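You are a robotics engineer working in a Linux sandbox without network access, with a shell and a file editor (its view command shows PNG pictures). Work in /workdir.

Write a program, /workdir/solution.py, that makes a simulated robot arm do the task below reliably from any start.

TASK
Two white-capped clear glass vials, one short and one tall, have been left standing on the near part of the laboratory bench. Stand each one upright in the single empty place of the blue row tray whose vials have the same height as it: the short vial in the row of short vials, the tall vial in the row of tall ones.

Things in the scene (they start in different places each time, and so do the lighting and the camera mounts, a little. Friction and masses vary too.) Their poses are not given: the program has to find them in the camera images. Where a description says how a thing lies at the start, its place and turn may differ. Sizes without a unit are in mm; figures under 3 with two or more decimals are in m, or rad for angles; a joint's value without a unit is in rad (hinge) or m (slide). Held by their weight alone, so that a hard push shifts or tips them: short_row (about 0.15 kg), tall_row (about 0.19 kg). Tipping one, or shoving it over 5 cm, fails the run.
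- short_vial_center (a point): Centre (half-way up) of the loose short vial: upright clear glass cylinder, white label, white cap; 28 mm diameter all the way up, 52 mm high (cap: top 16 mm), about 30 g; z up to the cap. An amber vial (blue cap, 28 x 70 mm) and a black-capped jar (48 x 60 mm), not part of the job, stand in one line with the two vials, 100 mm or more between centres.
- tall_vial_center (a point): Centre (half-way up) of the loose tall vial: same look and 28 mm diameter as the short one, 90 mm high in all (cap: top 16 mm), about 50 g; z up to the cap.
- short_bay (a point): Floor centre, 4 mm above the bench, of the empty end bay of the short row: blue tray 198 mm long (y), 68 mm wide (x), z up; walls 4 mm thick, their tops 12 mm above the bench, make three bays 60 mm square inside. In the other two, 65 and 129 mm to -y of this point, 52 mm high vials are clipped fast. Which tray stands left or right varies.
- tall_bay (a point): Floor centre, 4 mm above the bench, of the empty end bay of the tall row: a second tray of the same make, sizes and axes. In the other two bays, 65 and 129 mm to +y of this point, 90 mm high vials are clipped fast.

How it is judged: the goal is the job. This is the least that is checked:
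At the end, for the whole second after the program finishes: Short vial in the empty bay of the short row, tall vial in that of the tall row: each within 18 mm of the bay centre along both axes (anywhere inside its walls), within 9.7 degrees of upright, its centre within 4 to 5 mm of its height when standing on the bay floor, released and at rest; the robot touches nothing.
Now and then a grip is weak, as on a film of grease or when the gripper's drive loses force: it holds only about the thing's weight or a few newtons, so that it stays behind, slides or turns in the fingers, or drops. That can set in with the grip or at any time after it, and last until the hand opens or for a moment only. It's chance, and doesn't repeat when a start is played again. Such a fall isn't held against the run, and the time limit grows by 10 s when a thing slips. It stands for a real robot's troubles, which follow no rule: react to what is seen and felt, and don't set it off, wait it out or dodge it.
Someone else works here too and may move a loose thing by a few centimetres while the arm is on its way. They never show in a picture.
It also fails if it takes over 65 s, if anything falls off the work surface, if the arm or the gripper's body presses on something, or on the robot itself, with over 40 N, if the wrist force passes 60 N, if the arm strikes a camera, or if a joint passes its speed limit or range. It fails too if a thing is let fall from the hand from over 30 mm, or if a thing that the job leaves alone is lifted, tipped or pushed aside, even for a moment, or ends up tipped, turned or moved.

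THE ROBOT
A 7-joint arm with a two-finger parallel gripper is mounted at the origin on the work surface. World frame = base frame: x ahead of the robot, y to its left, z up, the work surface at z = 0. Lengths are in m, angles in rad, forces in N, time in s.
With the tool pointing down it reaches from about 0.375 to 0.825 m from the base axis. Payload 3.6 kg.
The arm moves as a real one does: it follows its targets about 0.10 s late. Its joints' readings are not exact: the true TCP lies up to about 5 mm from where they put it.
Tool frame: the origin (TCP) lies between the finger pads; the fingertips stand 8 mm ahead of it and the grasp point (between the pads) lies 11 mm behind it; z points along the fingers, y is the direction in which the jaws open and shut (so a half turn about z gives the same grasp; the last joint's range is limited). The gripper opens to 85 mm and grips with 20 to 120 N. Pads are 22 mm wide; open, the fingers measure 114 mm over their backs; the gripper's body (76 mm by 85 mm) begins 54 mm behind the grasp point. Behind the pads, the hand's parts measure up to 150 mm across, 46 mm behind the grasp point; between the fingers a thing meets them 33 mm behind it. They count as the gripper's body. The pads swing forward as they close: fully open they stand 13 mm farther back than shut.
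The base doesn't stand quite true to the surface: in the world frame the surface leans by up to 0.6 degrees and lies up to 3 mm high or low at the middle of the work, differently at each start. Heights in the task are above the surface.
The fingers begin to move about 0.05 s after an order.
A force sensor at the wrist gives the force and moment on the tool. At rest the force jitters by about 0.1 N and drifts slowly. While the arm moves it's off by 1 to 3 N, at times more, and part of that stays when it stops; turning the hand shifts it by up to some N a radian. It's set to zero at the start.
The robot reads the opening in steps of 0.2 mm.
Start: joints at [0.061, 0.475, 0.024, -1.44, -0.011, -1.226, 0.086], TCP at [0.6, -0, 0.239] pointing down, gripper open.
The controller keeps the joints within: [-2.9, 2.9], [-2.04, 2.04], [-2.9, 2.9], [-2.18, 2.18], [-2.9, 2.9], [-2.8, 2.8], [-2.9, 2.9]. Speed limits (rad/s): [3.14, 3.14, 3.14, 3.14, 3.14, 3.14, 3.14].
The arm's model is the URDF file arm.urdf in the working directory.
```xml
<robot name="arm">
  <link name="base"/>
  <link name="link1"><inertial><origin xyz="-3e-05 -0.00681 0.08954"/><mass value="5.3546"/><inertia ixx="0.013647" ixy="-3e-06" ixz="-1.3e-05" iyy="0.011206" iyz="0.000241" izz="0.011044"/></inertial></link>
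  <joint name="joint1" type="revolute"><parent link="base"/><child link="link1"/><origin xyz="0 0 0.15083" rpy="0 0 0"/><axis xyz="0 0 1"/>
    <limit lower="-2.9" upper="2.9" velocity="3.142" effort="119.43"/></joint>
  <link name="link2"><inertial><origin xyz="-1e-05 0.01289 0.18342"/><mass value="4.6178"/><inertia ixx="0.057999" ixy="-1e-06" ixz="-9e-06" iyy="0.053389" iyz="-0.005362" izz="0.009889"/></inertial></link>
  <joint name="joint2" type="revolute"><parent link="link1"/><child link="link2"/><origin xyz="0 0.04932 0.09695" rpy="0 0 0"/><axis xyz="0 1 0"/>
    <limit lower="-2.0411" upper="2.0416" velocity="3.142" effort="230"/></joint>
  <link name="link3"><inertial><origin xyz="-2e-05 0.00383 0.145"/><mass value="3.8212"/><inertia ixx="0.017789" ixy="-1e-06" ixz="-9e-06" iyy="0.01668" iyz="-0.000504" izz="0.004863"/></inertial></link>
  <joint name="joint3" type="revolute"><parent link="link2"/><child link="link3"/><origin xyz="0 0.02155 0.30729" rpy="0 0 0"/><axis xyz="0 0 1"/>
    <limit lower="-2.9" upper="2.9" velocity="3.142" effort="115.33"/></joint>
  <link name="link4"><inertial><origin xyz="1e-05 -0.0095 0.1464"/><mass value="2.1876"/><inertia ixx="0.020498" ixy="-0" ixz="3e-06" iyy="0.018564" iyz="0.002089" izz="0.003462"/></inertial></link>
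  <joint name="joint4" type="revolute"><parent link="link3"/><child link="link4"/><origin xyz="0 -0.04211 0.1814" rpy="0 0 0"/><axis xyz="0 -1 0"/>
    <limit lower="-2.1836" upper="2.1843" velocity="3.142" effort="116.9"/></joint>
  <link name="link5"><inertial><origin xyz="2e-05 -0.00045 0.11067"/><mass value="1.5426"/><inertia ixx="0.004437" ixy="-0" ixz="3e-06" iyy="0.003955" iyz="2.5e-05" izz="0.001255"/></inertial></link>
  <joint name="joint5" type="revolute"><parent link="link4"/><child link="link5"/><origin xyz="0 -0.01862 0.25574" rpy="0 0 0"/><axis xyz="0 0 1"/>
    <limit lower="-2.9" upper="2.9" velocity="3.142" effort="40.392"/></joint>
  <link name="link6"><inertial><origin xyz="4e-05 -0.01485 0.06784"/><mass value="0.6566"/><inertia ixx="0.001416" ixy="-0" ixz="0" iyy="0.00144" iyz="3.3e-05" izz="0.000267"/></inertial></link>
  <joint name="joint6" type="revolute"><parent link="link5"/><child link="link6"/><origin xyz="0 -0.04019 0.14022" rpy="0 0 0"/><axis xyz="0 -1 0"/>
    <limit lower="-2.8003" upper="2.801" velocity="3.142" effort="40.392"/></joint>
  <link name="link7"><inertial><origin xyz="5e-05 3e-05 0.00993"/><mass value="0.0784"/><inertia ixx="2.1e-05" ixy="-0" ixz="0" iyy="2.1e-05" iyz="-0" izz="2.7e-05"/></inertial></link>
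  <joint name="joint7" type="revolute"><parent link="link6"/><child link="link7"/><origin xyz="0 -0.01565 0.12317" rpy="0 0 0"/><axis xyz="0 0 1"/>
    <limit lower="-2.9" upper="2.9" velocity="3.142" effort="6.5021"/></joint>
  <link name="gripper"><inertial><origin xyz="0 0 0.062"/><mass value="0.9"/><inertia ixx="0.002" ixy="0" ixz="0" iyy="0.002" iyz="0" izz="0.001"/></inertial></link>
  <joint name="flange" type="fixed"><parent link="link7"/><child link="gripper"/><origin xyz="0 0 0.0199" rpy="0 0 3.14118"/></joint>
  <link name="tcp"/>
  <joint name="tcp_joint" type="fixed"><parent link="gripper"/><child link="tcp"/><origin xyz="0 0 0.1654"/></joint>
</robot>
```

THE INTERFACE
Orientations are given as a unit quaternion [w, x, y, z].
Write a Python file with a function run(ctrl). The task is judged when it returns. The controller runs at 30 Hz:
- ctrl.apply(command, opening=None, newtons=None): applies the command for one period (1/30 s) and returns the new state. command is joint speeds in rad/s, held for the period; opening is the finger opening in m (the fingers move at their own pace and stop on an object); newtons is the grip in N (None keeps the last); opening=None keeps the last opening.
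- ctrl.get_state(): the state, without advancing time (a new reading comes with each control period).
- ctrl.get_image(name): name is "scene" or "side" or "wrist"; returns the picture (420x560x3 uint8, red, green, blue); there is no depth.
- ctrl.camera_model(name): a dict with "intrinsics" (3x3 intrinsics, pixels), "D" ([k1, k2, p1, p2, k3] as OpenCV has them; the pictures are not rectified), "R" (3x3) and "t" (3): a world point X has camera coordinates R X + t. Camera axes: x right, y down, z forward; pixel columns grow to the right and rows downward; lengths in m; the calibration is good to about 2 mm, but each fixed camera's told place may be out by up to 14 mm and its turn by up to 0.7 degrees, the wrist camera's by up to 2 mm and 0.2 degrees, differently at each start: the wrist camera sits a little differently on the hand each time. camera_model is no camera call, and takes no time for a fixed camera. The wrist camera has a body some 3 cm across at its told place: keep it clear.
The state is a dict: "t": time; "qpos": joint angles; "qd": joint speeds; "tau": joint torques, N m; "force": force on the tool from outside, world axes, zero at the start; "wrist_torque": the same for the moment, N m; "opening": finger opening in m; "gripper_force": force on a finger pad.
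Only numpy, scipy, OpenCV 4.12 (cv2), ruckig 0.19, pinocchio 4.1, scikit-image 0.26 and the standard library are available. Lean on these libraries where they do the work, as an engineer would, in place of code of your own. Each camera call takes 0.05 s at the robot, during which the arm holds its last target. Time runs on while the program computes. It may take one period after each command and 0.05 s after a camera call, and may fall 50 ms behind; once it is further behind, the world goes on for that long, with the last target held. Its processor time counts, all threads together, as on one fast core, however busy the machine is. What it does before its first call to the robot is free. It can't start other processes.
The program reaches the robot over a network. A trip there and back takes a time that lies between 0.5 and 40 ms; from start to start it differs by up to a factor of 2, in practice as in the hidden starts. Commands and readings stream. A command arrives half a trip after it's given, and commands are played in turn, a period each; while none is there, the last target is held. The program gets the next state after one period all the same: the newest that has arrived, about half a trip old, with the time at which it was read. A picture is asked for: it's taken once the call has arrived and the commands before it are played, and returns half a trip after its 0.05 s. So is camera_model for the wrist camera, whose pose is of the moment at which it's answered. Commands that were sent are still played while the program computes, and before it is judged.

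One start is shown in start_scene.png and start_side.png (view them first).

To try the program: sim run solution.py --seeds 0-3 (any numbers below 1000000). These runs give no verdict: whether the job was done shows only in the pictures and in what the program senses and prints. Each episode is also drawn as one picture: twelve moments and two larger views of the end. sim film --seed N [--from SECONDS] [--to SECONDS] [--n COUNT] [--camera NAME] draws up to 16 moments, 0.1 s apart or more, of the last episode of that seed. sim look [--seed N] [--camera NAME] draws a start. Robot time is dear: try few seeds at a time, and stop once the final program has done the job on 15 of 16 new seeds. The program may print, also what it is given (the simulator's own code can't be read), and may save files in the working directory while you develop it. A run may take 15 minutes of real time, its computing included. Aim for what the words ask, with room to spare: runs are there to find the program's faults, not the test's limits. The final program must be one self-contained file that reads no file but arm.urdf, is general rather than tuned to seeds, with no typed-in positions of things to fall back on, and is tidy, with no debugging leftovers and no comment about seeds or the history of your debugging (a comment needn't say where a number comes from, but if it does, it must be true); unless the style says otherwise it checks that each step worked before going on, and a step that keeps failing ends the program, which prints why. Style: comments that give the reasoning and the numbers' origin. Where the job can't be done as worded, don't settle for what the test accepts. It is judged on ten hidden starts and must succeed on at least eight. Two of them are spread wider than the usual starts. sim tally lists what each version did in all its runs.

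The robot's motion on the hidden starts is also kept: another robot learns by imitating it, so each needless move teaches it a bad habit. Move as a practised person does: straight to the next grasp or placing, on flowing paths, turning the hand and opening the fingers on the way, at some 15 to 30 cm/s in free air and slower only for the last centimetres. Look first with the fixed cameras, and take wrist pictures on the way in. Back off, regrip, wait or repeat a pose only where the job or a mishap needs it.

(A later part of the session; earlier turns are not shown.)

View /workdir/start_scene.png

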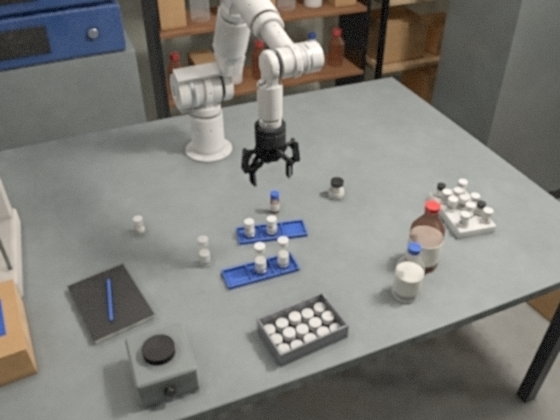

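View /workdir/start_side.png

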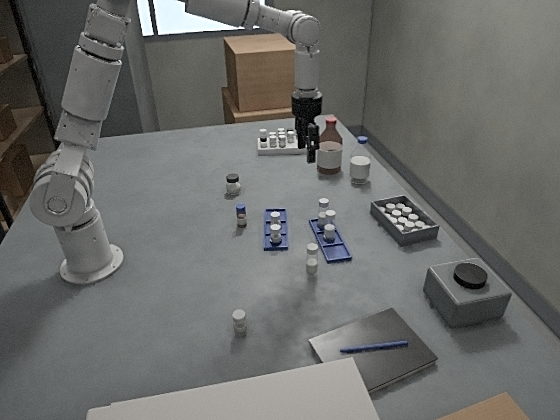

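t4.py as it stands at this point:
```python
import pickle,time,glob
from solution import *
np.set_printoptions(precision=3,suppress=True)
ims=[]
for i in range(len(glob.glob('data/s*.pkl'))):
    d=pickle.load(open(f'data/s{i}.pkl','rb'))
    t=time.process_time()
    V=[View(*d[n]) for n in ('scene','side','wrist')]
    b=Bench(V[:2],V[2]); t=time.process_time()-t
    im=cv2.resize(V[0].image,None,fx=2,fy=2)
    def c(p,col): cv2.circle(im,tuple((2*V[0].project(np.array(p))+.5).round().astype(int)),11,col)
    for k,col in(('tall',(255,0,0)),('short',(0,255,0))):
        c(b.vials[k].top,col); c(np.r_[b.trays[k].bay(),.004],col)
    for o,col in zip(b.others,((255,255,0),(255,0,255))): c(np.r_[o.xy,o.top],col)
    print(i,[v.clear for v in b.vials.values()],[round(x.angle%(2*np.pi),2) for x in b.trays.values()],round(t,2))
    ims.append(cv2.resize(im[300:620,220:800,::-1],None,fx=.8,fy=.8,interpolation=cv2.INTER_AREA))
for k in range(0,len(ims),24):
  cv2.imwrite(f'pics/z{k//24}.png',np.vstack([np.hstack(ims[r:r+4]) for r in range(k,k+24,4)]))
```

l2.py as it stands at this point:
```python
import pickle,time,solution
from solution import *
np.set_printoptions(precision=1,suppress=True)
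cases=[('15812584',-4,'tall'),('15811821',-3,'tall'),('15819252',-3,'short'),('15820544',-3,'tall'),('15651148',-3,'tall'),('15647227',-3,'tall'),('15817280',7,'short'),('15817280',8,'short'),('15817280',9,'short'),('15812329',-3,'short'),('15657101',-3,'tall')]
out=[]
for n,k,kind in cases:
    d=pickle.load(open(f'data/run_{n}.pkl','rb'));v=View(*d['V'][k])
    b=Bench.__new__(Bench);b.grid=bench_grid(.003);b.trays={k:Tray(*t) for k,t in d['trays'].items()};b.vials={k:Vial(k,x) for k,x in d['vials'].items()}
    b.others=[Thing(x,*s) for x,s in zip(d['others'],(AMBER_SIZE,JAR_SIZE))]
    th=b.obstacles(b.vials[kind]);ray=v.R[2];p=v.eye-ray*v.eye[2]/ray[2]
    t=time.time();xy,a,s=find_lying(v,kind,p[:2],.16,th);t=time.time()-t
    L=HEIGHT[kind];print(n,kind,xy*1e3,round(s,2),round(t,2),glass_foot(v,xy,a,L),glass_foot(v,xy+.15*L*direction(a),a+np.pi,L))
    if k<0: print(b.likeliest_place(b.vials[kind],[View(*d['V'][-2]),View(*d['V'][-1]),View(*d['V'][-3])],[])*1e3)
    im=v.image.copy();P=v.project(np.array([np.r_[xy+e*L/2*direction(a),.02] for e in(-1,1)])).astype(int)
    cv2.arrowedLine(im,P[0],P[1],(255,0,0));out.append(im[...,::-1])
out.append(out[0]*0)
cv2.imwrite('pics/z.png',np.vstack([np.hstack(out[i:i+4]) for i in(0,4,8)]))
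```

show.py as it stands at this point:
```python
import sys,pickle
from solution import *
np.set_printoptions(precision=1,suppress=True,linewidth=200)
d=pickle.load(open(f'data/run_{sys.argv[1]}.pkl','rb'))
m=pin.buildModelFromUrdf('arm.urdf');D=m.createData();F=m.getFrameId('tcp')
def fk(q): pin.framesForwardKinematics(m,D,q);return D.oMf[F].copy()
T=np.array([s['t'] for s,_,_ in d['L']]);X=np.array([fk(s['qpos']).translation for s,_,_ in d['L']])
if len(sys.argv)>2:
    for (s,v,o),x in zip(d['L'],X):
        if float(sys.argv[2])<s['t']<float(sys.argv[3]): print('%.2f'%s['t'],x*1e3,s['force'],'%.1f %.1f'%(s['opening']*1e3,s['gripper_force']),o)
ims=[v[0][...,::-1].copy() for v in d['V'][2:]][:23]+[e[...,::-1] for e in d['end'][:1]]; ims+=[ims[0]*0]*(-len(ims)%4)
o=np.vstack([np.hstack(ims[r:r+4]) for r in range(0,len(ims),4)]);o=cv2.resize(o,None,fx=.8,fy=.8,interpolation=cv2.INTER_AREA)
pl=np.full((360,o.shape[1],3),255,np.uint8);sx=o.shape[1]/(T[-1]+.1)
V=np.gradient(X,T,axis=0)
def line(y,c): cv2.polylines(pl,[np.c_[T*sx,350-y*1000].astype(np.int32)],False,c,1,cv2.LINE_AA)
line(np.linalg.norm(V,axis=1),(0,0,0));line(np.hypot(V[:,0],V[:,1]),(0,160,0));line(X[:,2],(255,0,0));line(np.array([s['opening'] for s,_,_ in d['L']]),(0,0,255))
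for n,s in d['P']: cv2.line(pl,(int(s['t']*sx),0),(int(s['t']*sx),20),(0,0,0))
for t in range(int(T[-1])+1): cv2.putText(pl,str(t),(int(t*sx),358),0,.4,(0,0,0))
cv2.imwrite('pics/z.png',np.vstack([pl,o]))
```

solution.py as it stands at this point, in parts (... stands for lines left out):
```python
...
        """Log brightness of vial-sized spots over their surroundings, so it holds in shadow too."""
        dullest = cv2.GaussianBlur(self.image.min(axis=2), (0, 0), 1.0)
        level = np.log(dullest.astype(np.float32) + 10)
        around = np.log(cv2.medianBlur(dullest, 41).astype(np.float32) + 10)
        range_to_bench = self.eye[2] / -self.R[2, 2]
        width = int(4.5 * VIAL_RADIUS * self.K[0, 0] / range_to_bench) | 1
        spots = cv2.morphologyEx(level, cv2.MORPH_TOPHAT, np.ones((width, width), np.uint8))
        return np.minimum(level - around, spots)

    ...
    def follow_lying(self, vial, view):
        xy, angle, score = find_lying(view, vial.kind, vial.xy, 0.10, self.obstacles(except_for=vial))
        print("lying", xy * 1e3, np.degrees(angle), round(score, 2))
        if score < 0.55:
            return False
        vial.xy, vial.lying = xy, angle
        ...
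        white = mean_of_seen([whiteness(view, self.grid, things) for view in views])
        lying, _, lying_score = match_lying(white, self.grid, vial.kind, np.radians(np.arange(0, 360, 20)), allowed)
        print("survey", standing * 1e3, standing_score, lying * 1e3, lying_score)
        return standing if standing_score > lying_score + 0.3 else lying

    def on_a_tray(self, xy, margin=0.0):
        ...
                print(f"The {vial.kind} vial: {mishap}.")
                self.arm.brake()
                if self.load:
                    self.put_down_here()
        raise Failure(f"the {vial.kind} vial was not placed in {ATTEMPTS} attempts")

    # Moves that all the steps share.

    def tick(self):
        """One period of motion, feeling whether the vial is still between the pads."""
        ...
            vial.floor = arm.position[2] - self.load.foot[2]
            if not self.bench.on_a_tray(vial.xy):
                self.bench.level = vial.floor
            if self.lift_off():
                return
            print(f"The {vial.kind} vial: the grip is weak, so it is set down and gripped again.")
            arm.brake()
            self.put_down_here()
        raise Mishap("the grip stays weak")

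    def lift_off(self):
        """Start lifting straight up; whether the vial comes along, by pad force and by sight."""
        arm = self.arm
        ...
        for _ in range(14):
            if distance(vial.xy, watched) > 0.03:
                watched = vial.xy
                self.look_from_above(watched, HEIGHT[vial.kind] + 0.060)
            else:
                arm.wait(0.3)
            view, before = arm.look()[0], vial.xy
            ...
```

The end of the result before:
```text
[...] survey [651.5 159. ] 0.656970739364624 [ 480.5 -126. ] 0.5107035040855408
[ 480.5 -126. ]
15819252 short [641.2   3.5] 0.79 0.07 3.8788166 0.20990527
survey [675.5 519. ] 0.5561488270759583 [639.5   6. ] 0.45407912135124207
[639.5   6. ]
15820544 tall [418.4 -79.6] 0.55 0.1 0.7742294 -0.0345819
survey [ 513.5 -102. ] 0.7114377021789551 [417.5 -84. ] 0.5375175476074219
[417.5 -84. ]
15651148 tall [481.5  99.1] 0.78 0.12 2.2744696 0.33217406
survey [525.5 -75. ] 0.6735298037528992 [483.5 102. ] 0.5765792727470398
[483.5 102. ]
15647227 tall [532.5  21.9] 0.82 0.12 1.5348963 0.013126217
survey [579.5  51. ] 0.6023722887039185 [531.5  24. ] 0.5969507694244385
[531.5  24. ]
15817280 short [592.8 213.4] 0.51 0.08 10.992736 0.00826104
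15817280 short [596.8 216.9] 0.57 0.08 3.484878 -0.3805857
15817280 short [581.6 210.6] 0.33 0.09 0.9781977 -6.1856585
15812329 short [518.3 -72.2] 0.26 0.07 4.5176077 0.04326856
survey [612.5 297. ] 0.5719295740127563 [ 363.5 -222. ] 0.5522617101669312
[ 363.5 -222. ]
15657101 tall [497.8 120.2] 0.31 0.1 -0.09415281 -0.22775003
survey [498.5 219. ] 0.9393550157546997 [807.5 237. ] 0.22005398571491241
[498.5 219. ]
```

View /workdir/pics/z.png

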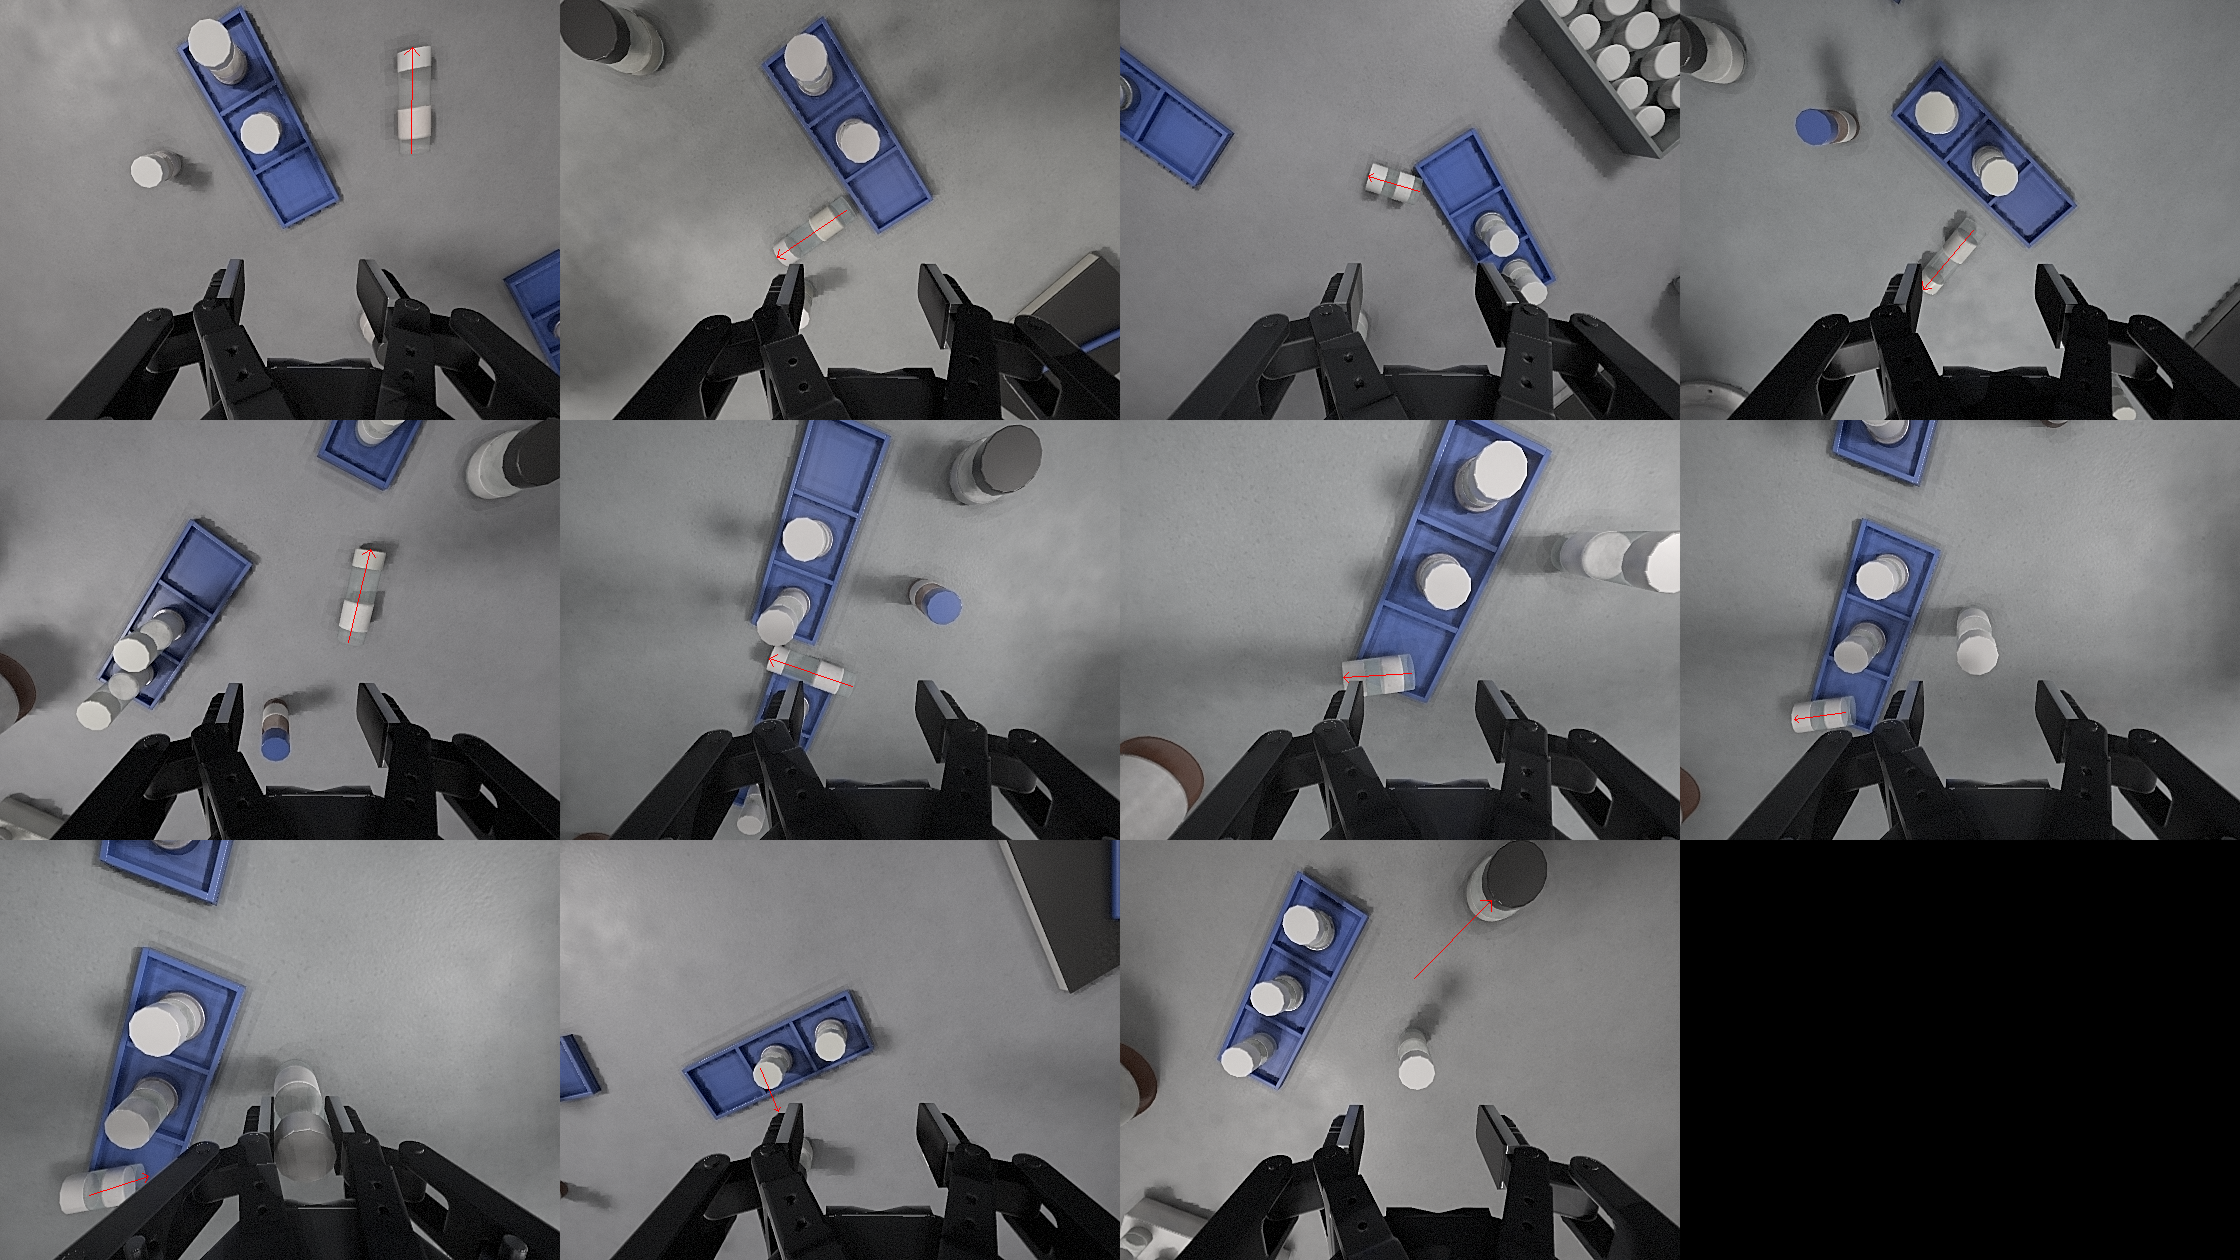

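```bash
cd /workdir; python - <<'E'
s=open('solution.py').read()
def rep(a,b):
    global s
    assert a in s,a
    s=s.replace(a,b)
rep("""        around = np.log(cv2.medianBlur(dullest, 41).astype(np.float32) + 10)
""","")
rep("""        spots = cv2.morph""","""        around = np.log(cv2.medianBlur(dullest, min(2 * width - 1, 127)).astype(np.float32) + 10)
        spots = cv2.morph""")
rep("if score < 0.55","if score < 0.48")
rep("HEIGHT[vial.kind] + 0.060)\n            else","0.15)\n            else")
rep("lying_score + 0.3","lying_score + 0.35")
rep("""            if self.lift_off():
                return
""","""            vial.lost = False  # one that stays behind now is still standing here
            if self.lift_off():
                vial.lost = True
                return
""")
rep("""            self.put_down_here()
        raise Mishap("the grip stays weak")""","""            self.put_down_here()
            if arm.position[2] > vial.top[2] - 0.005:
                raise Mishap("it slid out of the fingers")
            vial.lost = True
        raise Mishap("the grip stays weak")""")
open('solution.py','w').write(s)
E
python t4.py | grep -c "True, True"; python l2.py | grep -v surv
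sim run dev.py --seeds 6-8
```

```text
22
15812584 tall [663.1 129.7] 0.79 0.09 0.91733944 0.11762738
[738.5  81. ]
15811821 tall [ 480.5 -127. ] 0.77 0.1 1.8736117 0.07957727
[ 480.5 -126. ]
15819252 short [641.9   4.1] 0.79 0.1 3.8951273 0.21296334
[639.5   6. ]
15820544 tall [418.4 -79.6] 0.51 0.11 0.7742294 -0.0345819
[417.5 -84. ]
15651148 tall [481.5 100.1] 0.76 0.13 2.1132603 0.41098696
[483.5 102. ]
15647227 tall [532.5  20.9] 0.81 0.09 1.5273473 0.011830509
[531.5  21. ]
15817280 short [592.8 213.4] 0.49 0.1 10.992736 0.00826104
15817280 short [595.4 216.5] 0.48 0.1 5.6151605 -0.48586708
15817280 short [506.8 129.7] 0.46 0.1 -0.013573083 -0.27256203
15812329 short [379.6 -80.6] 0.38 0.1 -0.37592775 -0.58002925
[ 363.5 -222. ]
15657101 tall [497.8 257.2] 0.39 0.11 -0.098356694 0.099439055
[498.5 219. ]
seed 6: ran (38.01 s, 0.88 s of it while the program computed)
  peaks (forces smoothed over 0.04 s; joint_speed as a share of its limit): {'wrist_N': 11.19, 'joint_speed': 0.79}
  printed:
    cap [-1.6  2.   0.3] 0.57
    cap [-1.7  3.4 -0. ] 0.81
    took [460.6 -84.6  62.4] [-0.2 -1.  -0.6] 0.31420742989208494 2.7583
    hand [ 1.3 -1.8 28.5] 0.73 19.91310551762581
    FORCED DROP 3.875
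    The tall vial: it slipped out of the fingers.
    cap [ 42.2 -17.    0.5] 0.36
    lying [596.1 -80.3] 33.0 0.24
    survey [669.5 531. ] 0.6307486295700073 [ 432.5 -312. ] 0.5448083281517029
    cap [-62.9 -21.6  -2.1] 0.25
    lying [ 429.5 -223. ] 100.50000000000001 0.06
    survey [633.5 501. ] 0.6348302364349365 [507.5 -36. ] 0.47170117497444153
    cap [ 60.5 -19.   -3.3] 0.46
    lying [593.5 -64. ] 13.500000000000002 0.2
    survey [630.5 504. ] 0.6541364192962646 [ 330.5 -444. ] 0.3251960277557373
    cap [37.4 -8.7  3. ] 0.41
    lying [ 332.5 -442. ] 322.5 0.72
    cap [ 35.2 -10.3   0.9] 0.4
    lying [ 332.5 -442. ] 324.0 0.71
    gripped lying [ 0.   0.  -0.2] [-36.   0.] 15.8
    cap [ 39.1 -26.3  -5.6] 0.34
    lying [ 469.  -275.5] 324.0 0.67
    cap [21.  -8.5 -2.3] 0.36
    lying [ 469.  -275.5] 324.0 0.68
    gripped lying [-0.4 -0.6 -0.2] [-36.  45.] 23.0167
    tray [-0.3  0.2]
    put True [ 0.1  0.2 -1.1] [ 64. -45.] 26.7667
    cap [ 2.3 -2.2  0.2] 0.83
    cap [1.  3.6 4.4] 0.85
    cap [-1.2  1.3 -1.5] 0.58
    took [ 420.3 -176.    27.9] [ 0.  -0.9 -0. ] 63.99999999999998 31.25
    hand [ 1.9 -0.3 26.2] 0.61 19.895028099417686
    hand [ 1.8  0.1 26.6] 0.69 19.894109442830086
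    tray [4.2 1.6]
    put True [ 0.6  0.1 -4. ] [64. -0.] 35.525
    cap [ 3.  -0.2 -1.9] 0.72
    Both vials stand in their bays.
    data/run_16046345.pkl end t=36.6
seed 7: ran (24.62 s, 0.38 s of it while the program computed)
  peaks (forces smoothed over 0.04 s; joint_speed as a share of its limit): {'wrist_N': 11.03, 'joint_speed': 0.78}
  printed:
    cap [-1.9  0.2 -0.2] 0.8
    took [513.   11.4  26.3] [ 1.4 -0.8  1.5] 0.29173876532230436 2.3667
    hand [-0.3 -0.4 25.3] 0.75 19.755799770355225
    FORCED DROP 3.4833
    The short vial: it slipped out of the fingers.
    cap [ 0.1 34.6  1.5] 0.41
    lying [641.6   1.8] 481.50000000000006 0.73
    cap [-3.6 12.1 -4.3] 0.38
    lying [641.6   1.8] 121.5 0.74
    gripped lying [ 0.1 -0.4 -0.1] [121.5  45. ] 8.675
    tray [-0.2  0.7]
    put True [ 0.3 -0.1 -3.9] [-58.5 -45. ] 12.8917
    cap [ 2.2 -2.5 -2. ] 0.85
    cap [ 3.4 -1.6 -1.5] 0.74
    cap [-2.1  0.9 -2.1] 0.67
    took [ 353.3 -244.    59.6] [ 0.4 -0.3  0.2] -78.49999999999993 18.1417
    hand [-0.3 -0.6 27.6] 0.67 20.21983712911606
    hand [-0.5 -1.1 28.2] 0.63 20.219268947839737
    tray [0.6 3.4]
    put True [ 0.4 -0.   3.6] [-78.5  -0. ] 21.7167
    cap [-0.2  0.2  3.7] 0.54
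    cap [0.3 0.1 4.7] 0.83
    Both vials stand in their bays.
    data/run_16028321.pkl end t=23.2
seed 8: ran (35.79 s, 0.88 s of it while the program computed)
  peaks (forces smoothed over 0.04 s; joint_speed as a share of its limit): {'wrist_N': 13.85, 'joint_speed': 0.8}; upsets: ['short_vial was moved 16 mm at 12.2 s']
  printed:
    cap [-2.9  3.6 -2.2] 0.84
    cap [-0.4  0.9 -1. ] 0.87
    took [441.   -6.9  59.3] [-0.2 -2.4 -0.6] 0.11296913670072382 2.7167
    hand [ 2.1 -0.4 29.4] 0.65 19.871108829975128
    FORCED DROP 3.8333
    The tall vial: it slipped out of the fingers.
    cap [ 31.1 -24.4  -1.2] 0.42
    lying [505.1 -95.4] 294.00000000000006 0.58
    cap [17.4 -8.7  1.1] 0.4
    lying [502.1 -92.4] 291.0 0.58
    cap [ 20.2 -14.    0.7] 0.36
    lying [502.1 -92.4] 291.0 0.57
    gripped lying [-1.5 -1.2  4.2] [111.   0.] 10.7667
    cap [-35.8  22.5   0.1] 0.32
    lying [ 385.8 -196.1] 282.0 0.67
    cap [-11.9  25.6  -3.7] 0.38
    lying [ 377.8 -198.1] 283.5 0.71
    cap [-3.7 29.5  2.8] 0.39
    lying [ 380.8 -197.1] 283.5 0.71
    cap [-7.  28.  -0.6] 0.4
    lying [ 377.8 -198.1] 283.5 0.71
    cap [-4.3 29.3  3.5] 0.41
    lying [ 377.8 -198.1] 282.0 0.71
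    gripped lying [-0.1  0.3  0.1] [102. -45.] 20.425
    tray None
    put True [0.1 0.1 5.9] [-48.  45.] 24.1833
    cap [-3.9  4.3  1.8] 0.82
    cap [ 8.7 16.2  1.2] 0.82
    cap [-0.4 -0.7 -1.7] 0.71
    took [ 420.  -341.6   24.7] [ 0.2 -0.1  0.2] -48.000000000000014 28.9333
    hand [-0.5  0.3 26.2] 0.6 19.741180390119553
    hand [-0.4  0.6 26. ] 0.72 19.761933758854866
    tray None
    put True [-0.   0.2 -1.6] [-88.  -0.] 33.3333
    cap [-0.3  1.6 -2.4] 0.74
    Both vials stand in their bays.
    data/run_16044022.pkl end t=34.4
seed 6 drawn, picture: /workdir/pics/film_40_6.png
seed 7 drawn, picture: /workdir/pics/film_40_7.png
seed 8 drawn, picture: /workdir/pics/film_40_8.png
3 run
```

View /workdir/pics/film_40_8.png

```bash
cd /workdir; python show.py 16044022; cp pics/z.png pics/za.png;python show.py 16046345; python - <<'E'
import pickle,numpy as np
np.set_printoptions(precision=2,suppress=True,linewidth=200)
for n in('16044022','16046345','16028321'):
  L=pickle.load(open(f'data/run_{n}.pkl','rb'))['L'];print(n)
  for s,v,o in L[::3]:
    if np.abs(v).max()>2.1: print(round(s['t'],2),s['qpos'],v)
E
```

View /workdir/pics/za.png

View /workdir/pics/z.png

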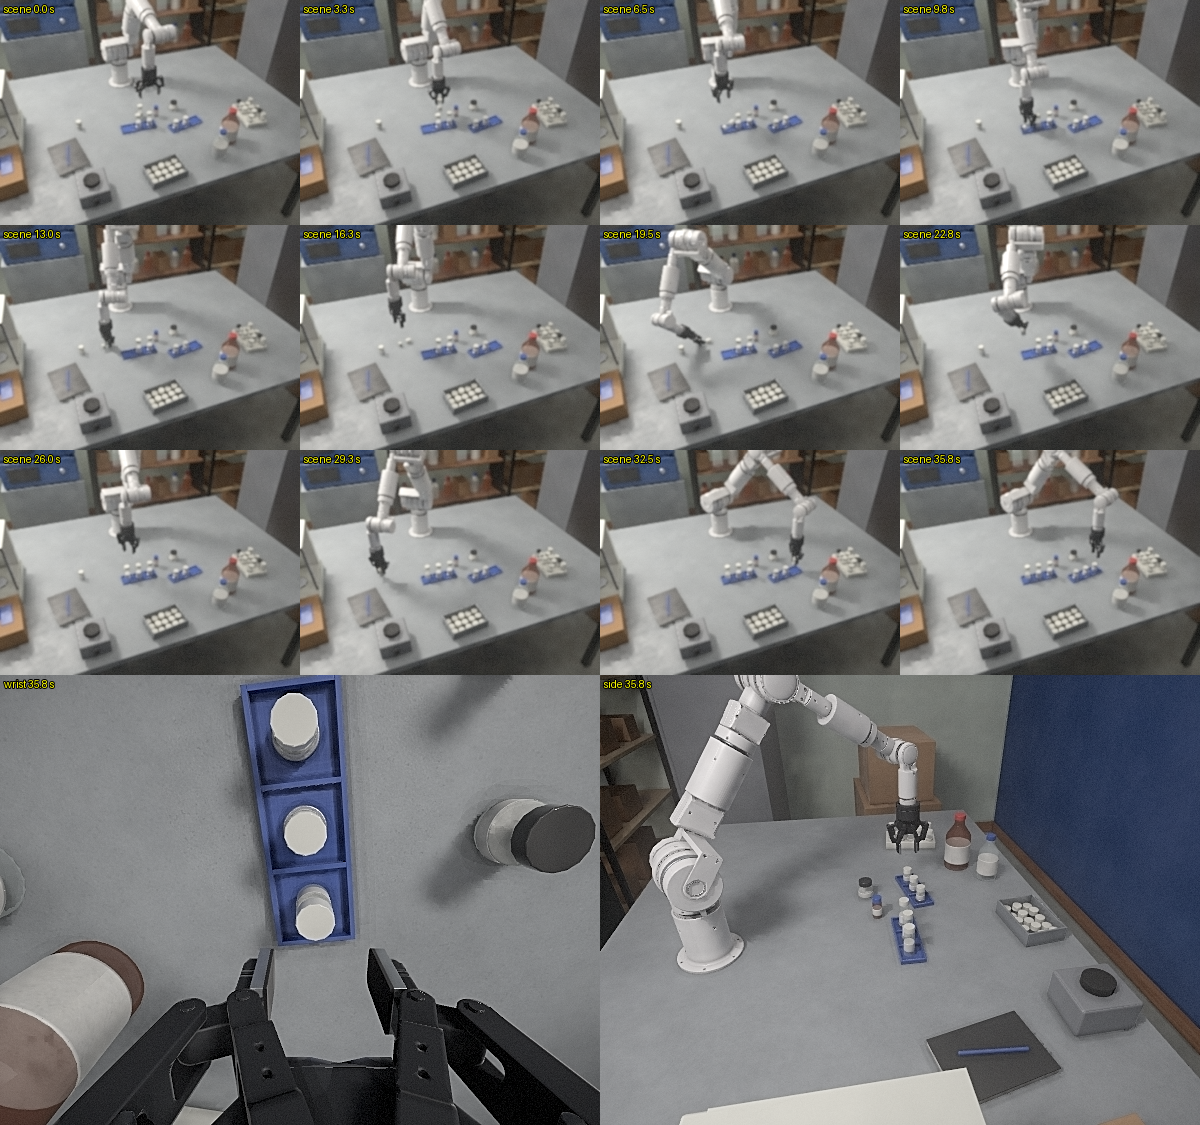

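```text
16044022
21.52 [-0.64  0.48 -0.02 -1.74  0.49 -1.26 -2.34] [ 0.87 -0.81 -0.41 -0.51 -0.18  1.09  2.17]
21.62 [-0.56  0.39 -0.07 -1.79  0.49 -1.16 -2.14] [ 0.93 -0.49 -0.29 -0.36 -0.56  0.95  2.4 ]
21.73 [-0.46  0.34 -0.1  -1.83  0.44 -1.06 -1.91] [ 0.89 -0.21 -0.22 -0.19 -0.77  0.64  2.4 ]
21.82 [-0.37  0.31 -0.12 -1.86  0.38 -0.99 -1.67] [ 0.82 -0.01 -0.19 -0.03 -0.86  0.28  2.4 ]
21.93 [-0.28  0.3  -0.14 -1.86  0.3  -0.96 -1.43] [ 0.73  0.15 -0.16  0.16 -0.83 -0.08  2.4 ]
22.02 [-0.21  0.3  -0.16 -1.86  0.22 -0.95 -1.19] [ 0.6   0.32 -0.1   0.37 -0.71 -0.45  2.4 ]
22.12 [-0.15  0.33 -0.17 -1.83  0.14 -0.99 -0.95] [ 0.4   0.5  -0.01  0.64 -0.51 -0.85  2.4 ]
22.23 [-0.1   0.37 -0.17 -1.77  0.09 -1.06 -0.71] [ 0.15  0.7   0.1   0.95 -0.23 -1.28  2.4 ]
22.32 [-0.08  0.44 -0.17 -1.68  0.06 -1.17 -0.47] [-0.17  0.9   0.22  1.28  0.14 -1.69  2.4 ]
22.43 [-0.08  0.52 -0.15 -1.57  0.06 -1.33 -0.23] [-0.56  1.06  0.33  1.56  0.66 -2.    2.4 ]
16046345
24.48 [-0.36  0.46  0.09 -1.61 -0.05 -1.09 -0.49] [-0.59 -0.47  0.41 -0.68  0.92  1.17 -2.15]
24.58 [-0.41  0.41  0.13 -1.69  0.03 -0.97 -0.69] [-0.79 -0.21  0.5  -0.36  1.25  0.62 -2.4 ]
24.68 [-0.48  0.38  0.17 -1.73  0.14 -0.9  -0.92] [-0.83  0.01  0.49 -0.1   1.34  0.11 -2.4 ]
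24.78 [-0.56  0.37  0.22 -1.75  0.27 -0.87 -1.16] [-0.8   0.23  0.44  0.11  1.32 -0.34 -2.4 ]
24.88 [-0.64  0.38  0.27 -1.75  0.4  -0.89 -1.4 ] [-0.69  0.5   0.32  0.36  1.24 -0.8  -2.4 ]
16028321
10.78 [ 0.18  0.63 -0.19 -1.61  0.09 -0.62  0.11] [ 1.27  0.28 -1.27 -0.38 -0.29  1.    2.4 ]
10.88 [ 0.3   0.65 -0.31 -1.65  0.07 -0.52  0.34] [ 1.37  0.6  -1.42 -0.12 -0.28  0.57  2.4 ]
10.97 [ 0.43  0.7  -0.44 -1.67  0.05 -0.45  0.57] [ 1.28  0.89 -1.41  0.1  -0.2   0.16  2.4 ]
11.07 [ 0.56  0.78 -0.58 -1.67  0.03 -0.42  0.81] [ 1.06  1.1  -1.25  0.27 -0.24 -0.19  2.4 ]
```

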